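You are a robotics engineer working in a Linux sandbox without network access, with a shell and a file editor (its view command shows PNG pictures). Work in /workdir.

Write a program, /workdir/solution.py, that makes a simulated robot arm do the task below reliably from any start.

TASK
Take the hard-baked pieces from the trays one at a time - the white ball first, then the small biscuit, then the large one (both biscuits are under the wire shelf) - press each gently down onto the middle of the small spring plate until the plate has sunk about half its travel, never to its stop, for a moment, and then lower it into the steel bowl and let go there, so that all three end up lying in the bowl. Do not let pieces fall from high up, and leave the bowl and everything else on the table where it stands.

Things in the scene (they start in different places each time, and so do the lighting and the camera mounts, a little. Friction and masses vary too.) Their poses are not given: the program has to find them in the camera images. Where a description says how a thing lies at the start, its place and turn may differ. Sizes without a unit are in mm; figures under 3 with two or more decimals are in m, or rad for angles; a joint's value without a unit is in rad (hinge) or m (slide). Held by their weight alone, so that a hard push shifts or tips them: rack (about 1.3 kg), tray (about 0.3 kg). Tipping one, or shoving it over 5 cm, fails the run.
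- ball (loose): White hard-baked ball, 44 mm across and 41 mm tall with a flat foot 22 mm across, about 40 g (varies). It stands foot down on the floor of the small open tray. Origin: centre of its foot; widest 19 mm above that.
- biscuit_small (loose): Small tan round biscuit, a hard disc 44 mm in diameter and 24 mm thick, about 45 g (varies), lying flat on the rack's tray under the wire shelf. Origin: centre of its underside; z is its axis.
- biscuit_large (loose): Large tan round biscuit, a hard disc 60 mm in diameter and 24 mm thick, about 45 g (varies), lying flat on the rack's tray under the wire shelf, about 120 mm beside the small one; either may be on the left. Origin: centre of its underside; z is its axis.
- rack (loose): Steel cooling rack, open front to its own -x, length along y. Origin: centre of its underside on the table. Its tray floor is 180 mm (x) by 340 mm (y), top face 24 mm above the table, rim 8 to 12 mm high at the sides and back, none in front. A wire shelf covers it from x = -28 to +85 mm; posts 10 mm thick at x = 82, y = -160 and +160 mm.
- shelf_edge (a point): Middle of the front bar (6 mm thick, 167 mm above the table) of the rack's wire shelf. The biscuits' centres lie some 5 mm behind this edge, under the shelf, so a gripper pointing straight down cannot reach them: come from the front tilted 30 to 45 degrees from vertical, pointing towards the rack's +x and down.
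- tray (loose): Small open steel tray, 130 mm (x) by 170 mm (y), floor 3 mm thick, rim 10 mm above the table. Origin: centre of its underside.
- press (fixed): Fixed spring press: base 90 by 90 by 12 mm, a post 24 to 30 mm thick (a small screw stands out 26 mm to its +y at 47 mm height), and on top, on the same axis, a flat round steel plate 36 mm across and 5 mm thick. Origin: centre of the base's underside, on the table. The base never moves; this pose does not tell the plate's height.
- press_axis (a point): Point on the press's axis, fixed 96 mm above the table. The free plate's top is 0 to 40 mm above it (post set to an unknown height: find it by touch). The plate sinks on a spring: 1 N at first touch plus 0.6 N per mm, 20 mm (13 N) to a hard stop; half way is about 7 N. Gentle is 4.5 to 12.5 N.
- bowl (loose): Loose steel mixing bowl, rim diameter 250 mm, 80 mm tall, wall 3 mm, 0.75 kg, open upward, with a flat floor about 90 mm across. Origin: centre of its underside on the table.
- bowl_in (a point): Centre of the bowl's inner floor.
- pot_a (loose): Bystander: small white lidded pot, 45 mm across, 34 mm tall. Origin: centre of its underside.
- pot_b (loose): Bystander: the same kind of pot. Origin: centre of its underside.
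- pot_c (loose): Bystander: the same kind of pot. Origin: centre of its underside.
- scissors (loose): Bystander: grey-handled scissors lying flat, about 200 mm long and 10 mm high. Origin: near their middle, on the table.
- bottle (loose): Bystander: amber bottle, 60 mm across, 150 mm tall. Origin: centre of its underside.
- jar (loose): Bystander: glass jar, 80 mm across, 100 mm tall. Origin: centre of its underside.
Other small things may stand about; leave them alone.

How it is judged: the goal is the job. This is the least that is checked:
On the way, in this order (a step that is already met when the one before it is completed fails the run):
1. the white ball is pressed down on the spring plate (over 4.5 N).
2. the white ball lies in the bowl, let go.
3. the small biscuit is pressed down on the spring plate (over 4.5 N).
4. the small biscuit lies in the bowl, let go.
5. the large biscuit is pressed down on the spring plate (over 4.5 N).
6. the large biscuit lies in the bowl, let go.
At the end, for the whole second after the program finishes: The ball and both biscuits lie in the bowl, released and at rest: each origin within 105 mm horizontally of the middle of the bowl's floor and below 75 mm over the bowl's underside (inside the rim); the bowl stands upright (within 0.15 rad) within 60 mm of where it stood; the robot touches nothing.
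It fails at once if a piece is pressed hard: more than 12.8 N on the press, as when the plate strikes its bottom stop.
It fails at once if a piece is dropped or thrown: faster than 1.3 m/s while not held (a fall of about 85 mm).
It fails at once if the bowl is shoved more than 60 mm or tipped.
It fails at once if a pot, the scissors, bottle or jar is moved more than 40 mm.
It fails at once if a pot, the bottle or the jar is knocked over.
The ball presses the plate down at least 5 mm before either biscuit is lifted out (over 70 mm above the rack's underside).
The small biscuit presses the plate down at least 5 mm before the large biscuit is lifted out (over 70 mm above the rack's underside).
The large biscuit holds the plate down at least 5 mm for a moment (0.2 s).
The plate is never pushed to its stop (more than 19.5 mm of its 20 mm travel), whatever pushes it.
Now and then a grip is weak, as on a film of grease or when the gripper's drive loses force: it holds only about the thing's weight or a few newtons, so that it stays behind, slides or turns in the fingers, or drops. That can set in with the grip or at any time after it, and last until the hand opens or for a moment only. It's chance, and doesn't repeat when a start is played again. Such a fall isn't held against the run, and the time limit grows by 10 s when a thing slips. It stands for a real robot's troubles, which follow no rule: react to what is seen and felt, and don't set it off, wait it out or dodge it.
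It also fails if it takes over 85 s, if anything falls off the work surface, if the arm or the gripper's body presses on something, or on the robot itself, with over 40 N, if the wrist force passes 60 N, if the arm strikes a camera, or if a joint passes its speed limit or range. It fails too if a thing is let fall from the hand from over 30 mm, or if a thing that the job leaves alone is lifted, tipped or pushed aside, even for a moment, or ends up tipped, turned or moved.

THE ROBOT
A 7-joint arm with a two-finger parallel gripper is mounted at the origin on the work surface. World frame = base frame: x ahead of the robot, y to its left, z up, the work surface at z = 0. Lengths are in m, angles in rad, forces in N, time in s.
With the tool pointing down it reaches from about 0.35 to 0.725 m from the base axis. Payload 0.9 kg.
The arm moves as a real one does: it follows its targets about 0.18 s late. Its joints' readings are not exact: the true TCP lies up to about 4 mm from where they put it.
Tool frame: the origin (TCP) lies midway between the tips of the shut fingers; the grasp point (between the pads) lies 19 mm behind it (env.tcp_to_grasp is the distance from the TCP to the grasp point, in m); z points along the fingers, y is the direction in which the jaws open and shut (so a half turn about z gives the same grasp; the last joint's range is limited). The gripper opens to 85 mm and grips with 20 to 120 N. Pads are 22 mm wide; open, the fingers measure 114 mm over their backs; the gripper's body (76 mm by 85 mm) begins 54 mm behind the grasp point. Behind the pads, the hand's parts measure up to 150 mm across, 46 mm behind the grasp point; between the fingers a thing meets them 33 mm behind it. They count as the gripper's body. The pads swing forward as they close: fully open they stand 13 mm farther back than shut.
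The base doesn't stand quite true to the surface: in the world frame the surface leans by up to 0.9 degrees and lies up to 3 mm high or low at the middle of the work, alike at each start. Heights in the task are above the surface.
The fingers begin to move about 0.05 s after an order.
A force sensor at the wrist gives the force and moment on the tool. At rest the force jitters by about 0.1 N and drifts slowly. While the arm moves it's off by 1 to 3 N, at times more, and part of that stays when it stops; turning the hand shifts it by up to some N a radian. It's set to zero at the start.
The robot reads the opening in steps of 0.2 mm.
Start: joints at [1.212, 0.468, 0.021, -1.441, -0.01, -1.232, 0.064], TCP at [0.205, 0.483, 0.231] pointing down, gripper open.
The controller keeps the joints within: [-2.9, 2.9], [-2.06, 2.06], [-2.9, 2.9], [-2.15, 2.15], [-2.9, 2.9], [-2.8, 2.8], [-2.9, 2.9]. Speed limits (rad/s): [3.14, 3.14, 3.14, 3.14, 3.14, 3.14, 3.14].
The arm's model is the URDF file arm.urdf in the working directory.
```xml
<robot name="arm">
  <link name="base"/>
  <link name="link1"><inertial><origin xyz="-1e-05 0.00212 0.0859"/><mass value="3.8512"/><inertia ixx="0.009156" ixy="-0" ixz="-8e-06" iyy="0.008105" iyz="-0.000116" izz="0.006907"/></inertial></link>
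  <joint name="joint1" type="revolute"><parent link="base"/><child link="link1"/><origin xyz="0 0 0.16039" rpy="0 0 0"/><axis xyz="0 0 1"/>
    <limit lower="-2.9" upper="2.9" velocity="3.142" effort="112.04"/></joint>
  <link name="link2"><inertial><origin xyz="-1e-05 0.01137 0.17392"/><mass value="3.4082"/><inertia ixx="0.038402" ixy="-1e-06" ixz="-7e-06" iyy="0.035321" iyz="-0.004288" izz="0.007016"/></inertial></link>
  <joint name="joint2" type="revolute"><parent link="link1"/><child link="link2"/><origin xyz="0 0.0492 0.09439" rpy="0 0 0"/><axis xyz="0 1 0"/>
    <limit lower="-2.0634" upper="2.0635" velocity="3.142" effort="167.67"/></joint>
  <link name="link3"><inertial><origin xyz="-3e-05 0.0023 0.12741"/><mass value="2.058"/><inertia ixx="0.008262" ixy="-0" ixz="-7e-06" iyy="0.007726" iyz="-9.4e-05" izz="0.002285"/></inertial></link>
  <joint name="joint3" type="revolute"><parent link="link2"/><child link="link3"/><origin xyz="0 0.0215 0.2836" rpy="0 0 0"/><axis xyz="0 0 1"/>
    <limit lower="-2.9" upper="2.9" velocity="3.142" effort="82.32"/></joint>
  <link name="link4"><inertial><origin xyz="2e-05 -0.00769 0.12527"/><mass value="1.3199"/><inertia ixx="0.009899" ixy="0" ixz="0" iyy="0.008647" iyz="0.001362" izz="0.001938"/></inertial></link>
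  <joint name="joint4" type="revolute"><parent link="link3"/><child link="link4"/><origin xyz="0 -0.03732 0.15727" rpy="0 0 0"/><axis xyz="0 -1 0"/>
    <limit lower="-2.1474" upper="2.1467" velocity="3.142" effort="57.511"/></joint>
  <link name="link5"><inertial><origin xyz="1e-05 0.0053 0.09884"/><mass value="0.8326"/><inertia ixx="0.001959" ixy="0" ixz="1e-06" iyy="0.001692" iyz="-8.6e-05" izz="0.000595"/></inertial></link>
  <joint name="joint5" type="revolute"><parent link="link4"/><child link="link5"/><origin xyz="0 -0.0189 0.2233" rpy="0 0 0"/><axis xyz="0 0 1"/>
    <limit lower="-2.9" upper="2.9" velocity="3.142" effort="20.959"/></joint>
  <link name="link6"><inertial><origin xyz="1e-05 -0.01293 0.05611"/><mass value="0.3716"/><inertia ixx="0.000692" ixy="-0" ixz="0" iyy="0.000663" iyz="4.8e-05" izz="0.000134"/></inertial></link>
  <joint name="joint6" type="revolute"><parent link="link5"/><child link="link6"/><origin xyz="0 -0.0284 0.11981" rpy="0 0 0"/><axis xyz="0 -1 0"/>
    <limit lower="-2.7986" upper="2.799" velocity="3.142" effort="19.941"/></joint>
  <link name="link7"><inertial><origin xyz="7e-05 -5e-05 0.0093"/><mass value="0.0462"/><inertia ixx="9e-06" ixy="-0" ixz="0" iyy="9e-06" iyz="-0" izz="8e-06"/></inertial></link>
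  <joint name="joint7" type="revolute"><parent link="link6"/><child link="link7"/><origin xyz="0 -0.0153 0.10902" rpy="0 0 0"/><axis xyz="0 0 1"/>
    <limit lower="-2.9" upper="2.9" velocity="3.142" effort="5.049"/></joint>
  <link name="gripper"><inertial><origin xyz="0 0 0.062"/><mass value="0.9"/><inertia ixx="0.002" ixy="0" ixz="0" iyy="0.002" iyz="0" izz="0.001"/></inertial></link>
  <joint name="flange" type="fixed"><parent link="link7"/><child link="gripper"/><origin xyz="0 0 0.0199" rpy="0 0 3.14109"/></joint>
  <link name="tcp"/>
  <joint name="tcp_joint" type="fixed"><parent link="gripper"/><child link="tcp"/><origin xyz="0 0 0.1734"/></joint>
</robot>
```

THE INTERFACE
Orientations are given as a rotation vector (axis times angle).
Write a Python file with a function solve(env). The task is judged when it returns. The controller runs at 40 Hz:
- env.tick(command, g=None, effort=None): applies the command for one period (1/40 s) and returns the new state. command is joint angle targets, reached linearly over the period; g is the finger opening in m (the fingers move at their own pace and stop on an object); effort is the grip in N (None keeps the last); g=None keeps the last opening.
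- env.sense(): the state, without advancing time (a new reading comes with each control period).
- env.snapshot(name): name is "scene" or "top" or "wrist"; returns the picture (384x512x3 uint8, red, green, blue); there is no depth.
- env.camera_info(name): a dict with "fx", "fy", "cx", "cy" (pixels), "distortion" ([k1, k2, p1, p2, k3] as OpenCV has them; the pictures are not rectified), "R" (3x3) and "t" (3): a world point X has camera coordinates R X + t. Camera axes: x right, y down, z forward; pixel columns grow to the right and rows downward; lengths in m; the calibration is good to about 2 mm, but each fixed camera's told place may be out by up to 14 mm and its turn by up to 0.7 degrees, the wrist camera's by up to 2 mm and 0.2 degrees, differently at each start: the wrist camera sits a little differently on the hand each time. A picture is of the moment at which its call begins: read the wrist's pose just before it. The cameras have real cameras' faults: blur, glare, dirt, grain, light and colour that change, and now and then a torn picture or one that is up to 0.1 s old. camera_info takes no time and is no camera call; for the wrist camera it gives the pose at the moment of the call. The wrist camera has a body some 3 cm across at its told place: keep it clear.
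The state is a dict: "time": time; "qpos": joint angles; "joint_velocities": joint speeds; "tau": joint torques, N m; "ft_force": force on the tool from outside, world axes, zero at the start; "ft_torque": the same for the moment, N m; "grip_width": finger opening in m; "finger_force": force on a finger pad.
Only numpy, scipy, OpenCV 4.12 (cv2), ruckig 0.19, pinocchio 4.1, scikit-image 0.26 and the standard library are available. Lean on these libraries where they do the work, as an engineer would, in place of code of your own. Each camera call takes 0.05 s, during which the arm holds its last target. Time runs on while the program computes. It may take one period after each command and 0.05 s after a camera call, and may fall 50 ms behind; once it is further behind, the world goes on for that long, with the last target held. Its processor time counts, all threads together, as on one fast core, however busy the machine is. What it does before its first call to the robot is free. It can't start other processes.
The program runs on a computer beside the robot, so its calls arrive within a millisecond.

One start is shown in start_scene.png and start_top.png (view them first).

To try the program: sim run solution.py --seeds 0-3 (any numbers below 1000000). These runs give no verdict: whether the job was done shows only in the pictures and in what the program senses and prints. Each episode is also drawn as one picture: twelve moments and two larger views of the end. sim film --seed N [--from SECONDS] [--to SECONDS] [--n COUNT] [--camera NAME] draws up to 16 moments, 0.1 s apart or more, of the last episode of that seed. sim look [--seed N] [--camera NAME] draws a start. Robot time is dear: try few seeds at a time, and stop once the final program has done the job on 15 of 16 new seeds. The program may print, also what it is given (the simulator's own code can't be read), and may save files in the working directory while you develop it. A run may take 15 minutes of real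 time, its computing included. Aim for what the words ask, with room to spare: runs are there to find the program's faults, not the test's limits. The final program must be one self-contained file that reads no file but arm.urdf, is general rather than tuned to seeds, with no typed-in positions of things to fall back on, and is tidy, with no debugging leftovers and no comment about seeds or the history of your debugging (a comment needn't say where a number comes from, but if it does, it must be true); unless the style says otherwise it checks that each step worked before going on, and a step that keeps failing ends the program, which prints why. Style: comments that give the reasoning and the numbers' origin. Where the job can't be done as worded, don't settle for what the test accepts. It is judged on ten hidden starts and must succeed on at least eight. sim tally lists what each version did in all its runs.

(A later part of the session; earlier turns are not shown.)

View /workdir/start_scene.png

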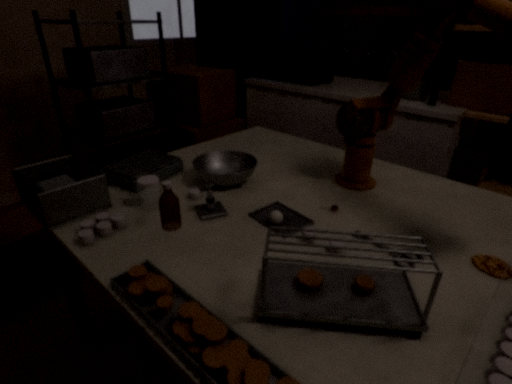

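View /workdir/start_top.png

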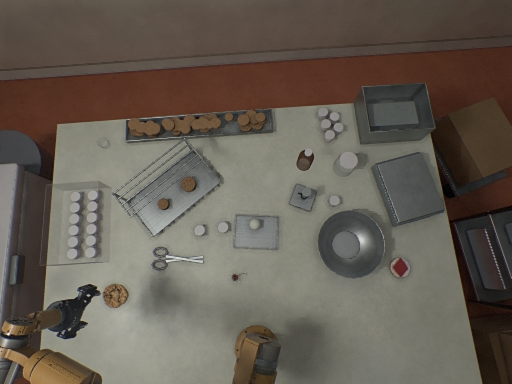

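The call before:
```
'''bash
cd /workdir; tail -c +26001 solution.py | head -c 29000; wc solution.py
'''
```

```text
s, self.pieces = bowl, press, bottles, pieces
        self.plate = None       # height of the free plate's top, once it has been felt
        # The biscuits lie side by side along the rack, 23 mm in front of its middle, and its
        # open front faces the robot.
        a, b = pieces[1].centre, pieces[2].centre
        inward = unit(np.cross(a - b, UP))
        inward *= np.sign(inward @ a)
        self.rack, self.rack_yaw = at_height((a + b) / 2 + 0.023 * inward, 0), bearing(inward)

    def set_height(self, z):
        self.bowl[2] = self.press[2] = self.rack[2] = z
        for biscuit in self.pieces[1:]:
            biscuit.centre[2] = z + RACK_FLOOR + biscuit.below

    def in_rack_frame(self, points):
        return (points - self.rack) @ np.array(
            [heading(self.rack_yaw), heading(self.rack_yaw + np.pi / 2), UP]).T

    def on_rack(self, point):
        return bool(np.all(np.abs(self.in_rack_frame(point)[:2]) < [0.09, 0.17]))

    def in_bowl(self, point):
        return apart(point, self.bowl) < 0.1 and point[2] - self.bowl[2] < 0.07

    def on_plate(self, point):
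        return apart(point, self.press) < 0.025 and point[2] > PLATE_LOWEST - 0.01

    def resting_height(self, point, piece):
        """Height of the piece's centre if it lay at this place."""
        if self.on_rack(point):
            return self.rack[2] + RACK_FLOOR + piece.below
        if apart(point, self.bowl) < BOWL_RADIUS - piece.radius:
            return self.bowl[2] + 2 * BOWL_FLOOR + piece.below
        return self.press[2] + piece.below

    def room(self, poses, width, piece, pressing=False):
        """For each pose, the least distance from the hand to anything but the piece, or the
        press if that is being worked on."""
        spheres = hand_spheres(width)
        points = np.array([p[:3] + spheres[:, :3] @ attitude(*p[3:]).T for p in poses])

        def outside(excess):
            return np.linalg.norm(np.maximum(excess, 0), axis=-1) + np.minimum(excess.max(-1), 0)

        local = self.in_rack_frame(points)
        gaps = [outside(np.abs(local - box[:3]) - box[3:]) for box in self.RACK_BOXES]
        # Upright cylinders, as axis, radius and top.
        cylinders = [(p.centre, p.radius, p.centre[2] + p.depth(p.axis))
                     for p in self.pieces if p is not piece]
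        cylinders += [(bottle, 0.04, 0.155) for bottle in self.bottles]     # with the map's error
        if not pressing:
            plate = self.plate or self.press[2] + PLATE_HIGHEST
            if self.on_plate(piece.centre):
                plate = piece.centre[2] - piece.below
            cylinders += [(self.press, 0.018, plate), (self.press, 0.027, self.press[2] + 0.053),
                          (self.press, 0.05, self.press[2] + PRESS_BASE_TOP)]
        gaps += [outside(np.stack([apart(points, centre) - radius, points[..., 2] - top], -1))
                 for centre, radius, top in cylinders]
        # The bowl's wall lies between the cone and a bulging line outside it.
        section = np.stack([apart(points, self.bowl), points[..., 2] - self.bowl[2]], -1)
        edge, bulge, rim = np.array([[BOWL_FLOOR_RADIUS, 0], [0.105, 0.03],
                                     [BOWL_RADIUS, BOWL_HEIGHT]])
        for a, b in ((edge, rim), (edge, bulge), (bulge, rim)):
            along = np.clip((section - a) @ (b - a) / np.sum((b - a) ** 2), 0, 1)
            gaps.append(np.linalg.norm(section - a - along[..., None] * (b - a), axis=-1))
        # The fingertips pass close to what the piece lies on by design; give them that much.
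        allowance = np.where(spheres[:, 3] < 0.01, 0.008, 0)
        return (np.min(gaps, 0) - spheres[:, 3] + allowance).min(1)


# ----------------------------------------------------------------------------------------- arm

class Arm:
    """Smooth moves of the hand, watched by the force sensor and the finger opening."""

    LIMITS = np.array([2.9, 2.06, 2.9, 2.15, 2.9, 2.8, 2.9]) - 0.03
    TOP_SPEED = 2.0         # rad/s; the limit is 3.14
    BUMP = 15.0             # N; free moves at full speed showed up to about 6 N of false force
    # The pads swing forward as they squeeze, and shove the piece into what it lies on: close
    # softly, and grip harder once it is lifted (enough for the plate's 7 N at a friction of 0.1).
    SOFT_GRIP, FIRM_GRIP = 20.0, 40.0
    GIVE = 0.00017          # m/N; the joints were seen to yield 1.2 mm under 7 N
    # The spare joint is spent on keeping the elbow up and, less so, the forearm untwisted.
    POSTURE = 0.08 * np.array([0, 0, 1, 0, 0.25, 0, 0])

    def __init__(self, env):
        self.env = env
        self.model = pin.buildModelFromUrdf("arm.urdf")
        self.data = self.model.createData()
        self.tcp = self.model.getFrameId("tcp")
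        self.state = env.sense()
        self.q = np.array(self.state["qpos"])
        position, rotation = self.measured()
        self.pose = np.r_[position, bearing(rotation[:, 0]), 0.0]   # it starts pointing down
        self.opening, self.effort = 0.085, self.SOFT_GRIP
        self.held_width = None      # the opening while a piece is held
        self.last_felt = position   # where the fingers last pressed on something
        self.lost_at = None         # the same, once they have fallen shut on nothing

    def measured(self):
        pin.framesForwardKinematics(self.model, self.data, np.asarray(self.state["qpos"]))
        frame = self.data.oMf[self.tcp]
        return frame.translation.copy(), frame.rotation.copy()

    def force(self):
        return np.asarray(self.state["ft_force"])

    def track(self, q, pose, periods=1.0):
        """Joints near q for the pose, and the error left. Small steps with all seven joints pass
        smoothly through the straight wrist, which a tilted hand has to cross."""
        rotation, bias = attitude(*pose[3:]), -periods * self.POSTURE * q
        for _ in range(3):
            J = pin.computeFrameJacobian(self.model, self.data, q, self.tcp,
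                                         pin.LOCAL_WORLD_ALIGNED)
            frame = self.data.oMf[self.tcp]
            error = np.concatenate([pose[:3] - frame.translation,
                                    pin.log3(rotation @ frame.rotation.T)])
            q = q + bias + J.T @ np.linalg.solve(J @ J.T + 1e-5 * np.eye(6), error - J @ bias)
            bias = np.zeros(7)
        return q, np.linalg.norm(error)

    def plan(self, waypoints, step=DT, margin=0.0):
        """Poses and joints for each period, or None if the arm cannot do it. Each leg is a
        minimum-jerk move (1.6 m/s^2 at most), and legs overlap so that the hand does not stop."""
        legs = np.diff(np.vstack([self.pose, *waypoints]), axis=0)
        legs = legs[np.abs(legs).max(1) > 1e-6]
        if len(legs) == 0:
            return [(self.pose, self.q)]
        times = np.maximum(0.25, np.maximum(1.9 * np.sqrt(np.linalg.norm(legs[:, :3], axis=1)),
                                            0.95 * np.sqrt(np.abs(legs[:, 3:]).max(1))))
        starts = np.r_[0, np.cumsum(times[:-1] - 0.5 * np.minimum(times[:-1], times[1:]))]
        t = np.arange(step, starts[-1] + times[-1] + step, step)
        s = np.clip((t[:, None] - starts) / times, 0, 1)
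        poses = self.pose + (s ** 3 * (10 - 15 * s + 6 * s * s)) @ legs
        limits = np.maximum(self.LIMITS - margin, np.abs(self.q) + 0.002)
        joints = [self.q]
        for pose in poses:
            q, error = self.track(joints[-1], pose, step / DT)
            # An elbow that is nearly straight (joint 4 near zero) would snap through.
            if error > 2e-3 or np.any(np.abs(q) > limits) or q[3] > -0.25:
                return None
            joints.append(q)
        poses, joints = np.vstack([self.pose, poses]), np.array(joints)
        # Near the straight wrist the joints turn fast: stretch time smoothly around such places.
        stretch = np.maximum(np.abs(np.diff(joints, axis=0)).max(1) / (self.TOP_SPEED * step), 1)
        stretch = ndimage.uniform_filter1d(ndimage.maximum_filter1d(stretch, 9), 9)
        clock = np.r_[0, np.cumsum(stretch)]
        path = interp1d(clock, np.hstack([poses, joints]), axis=0)(
            np.minimum(np.arange(1, clock[-1] + 1), clock[-1]))
        return [(row[:5], row[5:]) for row in path]

    def over(self, pose):
        """Waypoints to a pose: straight up to travel height, across, and straight down. A way
        across that passes too near the base for the elbow is bent outwards."""
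        here, there = self.pose.copy(), pose.copy()
        here[2], there[2] = max(here[2], TRAVEL_HEIGHT), max(there[2], TRAVEL_HEIGHT)
        middle = (here + there) / 2
        if apart(middle, (0, 0)) < 0.42 and apart(here, there) > 0.3:
            middle[:2], middle[4] = 0.46 * unit(middle[:2]), 0.0
            return [here, middle, there, pose]
        return [here, there, pose]

    def first_feasible(self, options, route, what):
        """The first option whose route the arm can follow from here. The check is coarse, to be
        quick, and keeps a margin for that and for small corrections of the goal."""
        for option in options:
            if self.plan(route(option), 3 * DT, margin=0.04) is not None:
                return option
        raise Retry(f"no way to {what} within the arm's range and clear of other things")

    def tick(self, pose=None, q=None):
        if pose is not None:
            self.pose, self.q = pose, self.track(self.q, pose)[0] if q is None else q
        self.state = self.env.tick(self.q, self.opening, self.effort)
        if self.state["finger_force"] > 0.2:
            # The target leads the hand by about the time of a fall, so it marks where a piece
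            # that is lost now will land.
            self.last_felt = self.pose[:3].copy()
        if self.held_width and self.state["grip_width"] < self.held_width - 0.008:
            self.held_width, self.lost_at = None, self.last_felt

    def check_held(self):
        if self.lost_at is not None:
            raise Dropped("it left the fingers")

    def move(self, waypoints, bump=BUMP):
        path = self.plan(waypoints)
        if path is None:
            raise Retry("a move is beyond the arm's range")
        rest, pushes = self.force(), 0
        path += path[-1:] * 6       # the arm is 0.18 s late
        for k, (pose, q) in enumerate(path):
            # If the piece is lost on the way out, finish rising: that way is known to be clear.
            if pose[2] <= self.pose[2]:
                self.check_held()
            if self.held_width and k == 12:
                self.effort = self.FIRM_GRIP
            self.tick(pose, q)
            # A push that was there at the start may well go away.
            push = min(np.linalg.norm(self.force() - rest), np.linalg.norm(self.force()))
            pushes = pushes + 1 if push > bump else 0
            if pushes == 2:
                for earlier in path[max(k - 14, 0):k][::-1][1::2]:
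                    self.tick(*earlier)
                self.settle()
                raise Retry("the hand met something")
        self.check_held()

    def settle(self):
        """Wait until the TCP moves less than 6 mm/s."""
        for _ in range(24):
            before = self.measured()[0]
            self.tick()
            self.tick()
            if np.linalg.norm(self.measured()[0] - before) < 0.006 * 2 * DT:
                break
        self.check_held()

    def resting_force(self):
        """The sensor's zero shifts with every move, so it is taken anew just before each touch."""
        self.settle()
        readings = []
        for _ in range(4):
            self.tick()
            readings.append(self.force()[2])
        return np.mean(readings)

    def look(self, camera="wrist"):
        """The median of three pictures at rest, which removes a torn one and much of the grain."""
        self.settle()
        info = self.env.camera_info(camera)
        a, b, c = (self.env.snapshot(camera) for _ in range(3))
        return View(np.maximum(np.minimum(a, b), np.minimum(np.maximum(a, b), c)), info)

    def close(self, width):
        """Grip, and check that something of this width is between the fingers."""
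        self.opening, self.effort, widths = 0.0, self.SOFT_GRIP, []
        while len(widths) < 8 or (widths[-4] - widths[-1] > 0.0003 and len(widths) < 60):
            self.tick()
            widths.append(self.state["grip_width"])
        print('   closed', widths[-1], self.state['finger_force'], self.force()) #DBG
        # The fingers flex, so the opening reads a few mm less than the piece's width.
        if not -0.007 < widths[-1] - width < 0.004:
            self.open(width + 0.02)
            raise Retry(f"the fingers closed to {widths[-1] * 1e3:.0f} mm")
        self.held_width = widths[-1]

    def open(self, width):
        self.opening, self.held_width, self.lost_at = min(width, 0.085), None, None
        for _ in range(40):
            self.tick()
            if self.state["grip_width"] > self.opening - 0.002:
                break

    def lower_to_touch(self, lowest, speed, threshold):
        """Go down until the force rises by `threshold`, but no lower than `lowest`."""
        zero = self.resting_force()
        for _ in range(int((self.pose[2] - lowest) / (speed * DT)) + 6):
            self.tick(raised(self.pose, max(-speed * DT, lowest - self.pose[2])))
            self.check_held()
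            if self.force()[2] - zero > threshold:
                # The target is ahead of the arm: take it back to where the hand is.
                self.tick(raised(self.pose, self.measured()[0][2] + 0.0005 - self.pose[2]))
                return True
        return False

    def load_spring(self, zero, force, lowest):
        """Move up or down until the plate pushes back with `force`. Returns the force reached and
        the TCP height at which the plate would be just free.

        The target is always the height at which the told spring would give that force, judged
        from the present height and force, so the arm's lag causes no overshoot. The hand goes no
        lower than `lowest`, nor more than 15 mm past the first touch, so that a piece that slides
        in the fingers is not pushed out of them."""
        recent, steady = [], 0
        for _ in range(int(5 / DT)):
            self.check_held()
            recent = recent[-2:] + [(self.force()[2] - zero, self.measured()[0][2])]
            push, height = np.median(recent, 0)
            free = height + (push - PRELOAD) / SPRING
            if push > 2.2 and len(recent) == 3:
                lowest = max(lowest, free - 0.015)
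            at_floor = self.pose[2] < lowest + 0.0003 and height < lowest + 0.002
            steady = steady + 1 if abs(push - force) < 0.8 or at_floor else 0
            if steady == 8:
                break
            target = max(height - (force - push) / SPRING - force * self.GIVE, lowest)
            step = np.clip(0.4 * (target - self.pose[2]), -0.025 * DT, 0.025 * DT)
            self.tick(raised(self.pose, step))
        return push, free


# ----------------------------------------------------------------------------------------- job

@dataclass
class Hold:
    """How a piece sits in the hand."""
    level: float            # the hand's tilt at which it lies as it did when it was picked up
    offset: np.ndarray      # its centre in the tool frame
    axis: np.ndarray        # its axis in the tool frame
    seen: np.ndarray        # its centre in the tool frame, as the wrist camera has it
    scale: float            # its apparent over its true size


class Job:
    TRIES = 4

    def __init__(self, env):
        self.arm = Arm(env)
        self.home = self.arm.pose.copy()    # out of the top camera's way
        self.pieces = [Piece("ball", 0.022, 0.019, is_ball=True),
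                       Piece("small biscuit", 0.022, 0.012), Piece("large biscuit", 0.030, 0.012)]
        self.bowl_measured = False
        self.hold = None

    def say(self, text):
        print(f"{self.arm.state['time']:5.1f} s  {text}")

    def run(self):
        self.map_table()
        for piece in self.pieces:
            self.deliver(piece)
        self.say("all three pieces were pressed and lie in the bowl")

    def deliver(self, piece):
        for _ in range(self.TRIES):
            try:
                if self.arm.held_width is None:
                    view = self.find(piece)
                    if piece.pressed and self.table.in_bowl(piece.centre):
                        break
                    self.pick(piece, view)
                if not piece.pressed:
                    self.press(piece)
                self.lay_in_bowl(piece)
                break
            except Retry as trouble:
                self.say(f"{piece.name}: {trouble}")
                if self.arm.lost_at is not None:
                    piece.centre, piece.fell = self.arm.lost_at, True
                    self.arm.open(2 * piece.radius + 0.02)
        else:
            raise Failure(f"the {piece.name} failed {self.TRIES} times")
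        self.say(f"the {piece.name} lies in the bowl")

    # -- finding things

    def look_at(self, target, options):
        """Picture from the first viewpoint in `options` (see viewpoint) that can be reached."""
        arm = self.arm
        poses = [viewpoint(target, *option) for option in options]
        arm.move(arm.over(arm.first_feasible(poses, arm.over, "look")))
        return arm.look()

    def map_table(self):
        self.first_top = self.arm.look("top")
        bowl, presses, bottles = survey(self.first_top, *self.pieces)
        for rough in presses:
            # From straight above, an error in the table's height does not shift the result.
            view = self.look_at(rough, [(bearing(rough), tilt) for tilt in (0.2, 0.4, 0.0)])
            plan = Plan(view, rough + PRESS_BASE_TOP * UP, 0.12, 0.002)
            scores, yaws = plan.rectangle((PRESS_BASE, PRESS_BASE), np.radians(np.arange(0, 90, 5)))
            point, score, index = plan.peaks(scores, 1, 0)[0]
            fit, share = fit_outline([view], press_outline, [*point[:2], 0, yaws[index]],
                                     [0.01, 0.01, 0.01, 0.1])
            print('   press', rough, fit, score, share) #DBG
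            if score > 0.45 and share > 0.6:
                break
        else:
            raise Failure("the wrist camera shows no press at any likely place")
        press = view.slide(fit[:3], 0)
        # Most of the top camera's error is a shift common to the whole table.
        self.top_error = press - rough
        for piece in self.pieces:
            piece.centre += self.top_error
        self.first_places = [piece.centre.copy() for piece in self.pieces]
        self.table = Table(bowl + self.top_error, press,
                           [bottle + self.top_error for bottle in bottles], self.pieces)

    def sight(self, piece, view, guess, reach):
        """Look for the piece near the guess in one view. If it is there, note where and how it
        lies: a biscuit that has fallen may stand on its edge."""
        point = spot_piece(view, piece, guess, reach)
        if point is None:
            return False
        centre, axis, scale, share = measure_piece([view], piece, point, UP)
        if piece.fell and not piece.is_ball and share < 0.85:
            start = view.slide(point, point[2] + piece.radius - piece.below)
            on_edge = [measure_piece([view], piece, start, heading(yaw), 0.3)
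                       for yaw in np.arange(6) * np.pi / 6]
            centre, axis, scale, share = max([(centre, axis, scale, share + 0.1), *on_edge],
                                             key=lambda fit: fit[3])
        if share < 0.45 or not 0.82 < scale < 1.15:
            return False
        piece.centre, piece.axis = centre, axis
        return True

    def find(self, piece):
        """Find the piece. Returns a view of it from one side: half of a stereo pair."""
        table = self.table
        for guess, reach in self.places_to_look(piece):
            yaw = bearing(guess)
            side = np.copysign(0.12, (self.arm.pose[:3] - guess) @ heading(yaw + np.pi / 2))
            if table.in_bowl(guess) or table.on_plate(guess):
                side *= 0.6
            options = [(yaw, tilt, ahead, side)
                       for tilt, ahead in ((0.0, -0.04), (0.3, 0.0), (0.4, 0.1), (0.0, -0.13))]
            if table.on_rack(guess):        # from in front of the shelf's wires
                options = [(table.rack_yaw, tilt, 0.11, side) for tilt in (0.3, 0.2)] + options
            view = self.look_at(guess, options)
            if self.sight(piece, view, guess, reach):
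                if piece is self.pieces[1] and table.on_rack(guess) and not piece.fell:
                    table.rack += at_height(piece.centre - guess, 0)
                return view
        raise Retry("it is nowhere to be seen")

    def places_to_look(self, piece):
        """Guesses for the piece's centre, each with the distance to search around it."""
        arm, table = self.arm, self.table

        def lying_at(point):
            return at_height(point, table.resting_height(point, piece))

        last = piece.centre.copy()
        if not piece.fell:
            yield last, 0.055
        else:
            if apart(last, table.press) < 0.05:
                plate = table.plate or (PLATE_LOWEST + PLATE_HIGHEST) / 2
                yield at_height(table.press, plate + piece.below), 0.015
            if apart(last, table.bowl) < BOWL_RADIUS:
                yield lying_at(table.bowl), 0.075
            elif not piece.is_ball:
                yield lying_at(last), 0.12
            elif apart(last, self.first_places[0]) < 0.06:
                # Outside its tray the ball rolls far, and a white pot could be taken for it.
                yield lying_at(self.first_places[0]), 0.075

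        arm.move(arm.over(self.home))
        places = changed_places(self.first_top, arm.look("top"), piece)
        # The places that pieces have left have changed too, and so has the bowl.
        others = [place for other, place in zip(self.pieces, self.first_places) if other.pressed]
        others += [other.centre for other in self.pieces if other is not piece]
        others.append(self.first_places[self.pieces.index(piece)])
        places = [place + self.top_error for place in places]
        places.sort(key=lambda place: apart(others, place).min() < 0.04)
        print('   places', np.array(places)) #DBG
        for place in places[:3]:
            yield lying_at(place), 0.035

    # -- picking up

    def grasp_options(self, piece, view, width):
        """Grasps that leave room for the open hand on its whole way in, best first."""
        table = self.table
        preferred = table.rack_yaw if table.on_rack(piece.centre) else bearing(piece.centre)
        turns, tilts = np.radians(np.arange(-96, 97, 8)), SHELF_TILT * np.array([0, 0.5, 0.9, 1])
        if abs(piece.axis[2]) < 0.5:        # on its edge: the jaws must span a diameter
            turn = (bearing(piece.axis) - preferred + np.pi / 2) % np.pi - np.pi / 2
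            turns = [turn, turn - np.copysign(np.pi, turn)]
        # Small things are not on the map, but where the picture shows no edges there are none.
        plan = Plan(view, piece.centre, 0.08, 0.002)
        clutter = np.max(plan.edges, 0) * (apart(plan.points, piece.centre) > piece.radius + 0.007)
        options = []
        for turn, tilt in product(turns, tilts):
            yaw = preferred + turn
            grasp = hand_pose(piece.centre, grip_offset(piece, tilt), yaw, tilt)
            back = stand_off(grasp)
            way = [grasp, (grasp + back) / 2, back, raised(back, 0.05), raised(back, 0.1)]
            room = table.room(way, width, piece)
            if room.min() < 0.003:
                continue
            merit = np.minimum(room, 0.02).sum() - 0.006 * abs(turn) - 0.01 * tilt
            # The second picture is taken from `back`; it should be 17 degrees or more off the first.
            eye = back[:3] + attitude(*back[3:]) @ WRIST_CAMERA
            parallax = np.linalg.norm(unit(eye - piece.centre) - unit(view.eye - piece.centre))
            merit += 0.1 * min(parallax, 0.3)
            if piece.fell:
                finger = (width / 2 + 0.007) * heading(yaw + np.pi / 2)
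                merit -= 0.1 * max(clutter[apart(plan.points, piece.centre + f) < 0.016].mean()
                                   for f in (finger, -finger))
            options.append((merit, grasp))
        return [grasp for _, grasp in sorted(options, key=lambda option: -option[0])]

    def pick(self, piece, first_view):
        arm, table = self.arm, self.table
        width = arm.opening = min(2 * piece.radius + 0.024, 0.085)
        grasp = arm.first_feasible(self.grasp_options(piece, first_view, width),
                                   lambda pose: arm.over(stand_off(pose)) + [pose], "grasp it")
        print('   grasp', grasp, table.room([grasp], width, piece), 'rack yaw', table.rack_yaw) #DBG
        arm.move(arm.over(stand_off(grasp)))

        view = arm.look()
        point = spot_piece(view, piece, piece.centre, 0.025)
        start = piece.centre if point is None else \
            meeting_point(first_view, piece.centre, view, point)
        centre, _, scale, share = measure_piece([first_view, view], piece, start, piece.axis)
        if share < 0.4 or not 0.85 < scale < 1.1 or abs(centre[2] - piece.centre[2]) > 0.025:
            raise Retry("the two views of it do not agree")
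        if piece.is_ball and not piece.fell:
            # The first measure of how high the surface lies for this arm.
            table.set_height(centre[2] - piece.below - TRAY_FLOOR)
        piece.centre = centre
        grasp = hand_pose(centre, grip_offset(piece, grasp[4]), *grasp[3:])
        try:
            arm.move([raised(grasp, 0.004), grasp], bump=9.0)
            self.grip(piece)
        finally:
            back = stand_off(grasp)
            arm.move([raised(arm.pose, 0.008), back, raised(back, max(TRAVEL_HEIGHT - back[2], 0))])
        self.say(f"picked up the {piece.name}")

    def grip(self, piece):
        """Close on the piece, and note how it looks in the hand. If the fingers are felt to have
        gone slack by then, let go and take hold again while the piece still lies where it was."""
        arm = self.arm
        for _ in range(3):
            arm.settle()
            arm.close(2 * piece.radius)
            view = arm.look()
            arm.tick()
            if arm.state["finger_force"] > 0.5 * arm.SOFT_GRIP:
                break
            self.say(f"the grip on the {piece.name} is slack")
            arm.open(2 * piece.radius + 0.016)
        else:
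            raise Retry("the grip stays slack")
        level = arm.pose[4]
        offset = grip_offset(piece, level)
        position, rotation = arm.measured()
        centre, _, scale, _ = measure_piece([view], piece, position + rotation @ offset, piece.axis)
        self.hold = Hold(level, offset, rotation.T @ piece.axis, rotation.T @ (centre - position),
                         scale)
        print('   hand', self.hold.seen - offset) #DBG

    def check_hold(self, piece, ignore=0.005):
        """Look at the piece in the hand. Returns how far it has slid up (or down) since the last
        look, and keeps track of that. Less than `ignore` may be an error of the measurement."""
        arm, hold = self.arm, self.hold
        view = arm.look()
        position, rotation = arm.measured()
        slide, clarity = vertical_slide(view, piece, position + rotation @ hold.seen,
                                        rotation @ hold.axis, hold.scale)
        if abs(slide) < ignore:
            return 0.0
        hold.offset = hold.offset + rotation.T @ UP * slide
        hold.seen = hold.seen + rotation.T @ UP * slide
        self.say(f"the {piece.name} has slid {slide * 1e3:+.0f} mm in the fingers")
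        return slide

    # -- pressing

    def press(self, piece):
        arm, table = self.arm, self.table

        def above_plate(height, yaw, tilt):
            """Pose with the piece's underside at this height on the press's axis."""
            centre = at_height(table.press, height + piece.depth(piece.axis))
            return hand_pose(centre, self.hold.offset, yaw, tilt)

        # Room for the errors of the heights, and for a piece that hangs low in the fingers.
        start = (table.plate or table.press[2] + PLATE_HIGHEST) + 0.014
        deepest = (table.plate or table.press[2] + PLATE_LOWEST - 0.003) - HALF_TRAVEL - 0.007
        level, turns = self.hold.level, np.radians(np.arange(-90, 91, 10))
        yaws = bearing(table.press) + turns
        room = table.room([above_plate(deepest, yaw, level) for yaw in yaws], 2 * piece.radius,
                          piece, pressing=True)
        # A tilted hand spares  1235  7851 62628 solution.py
```

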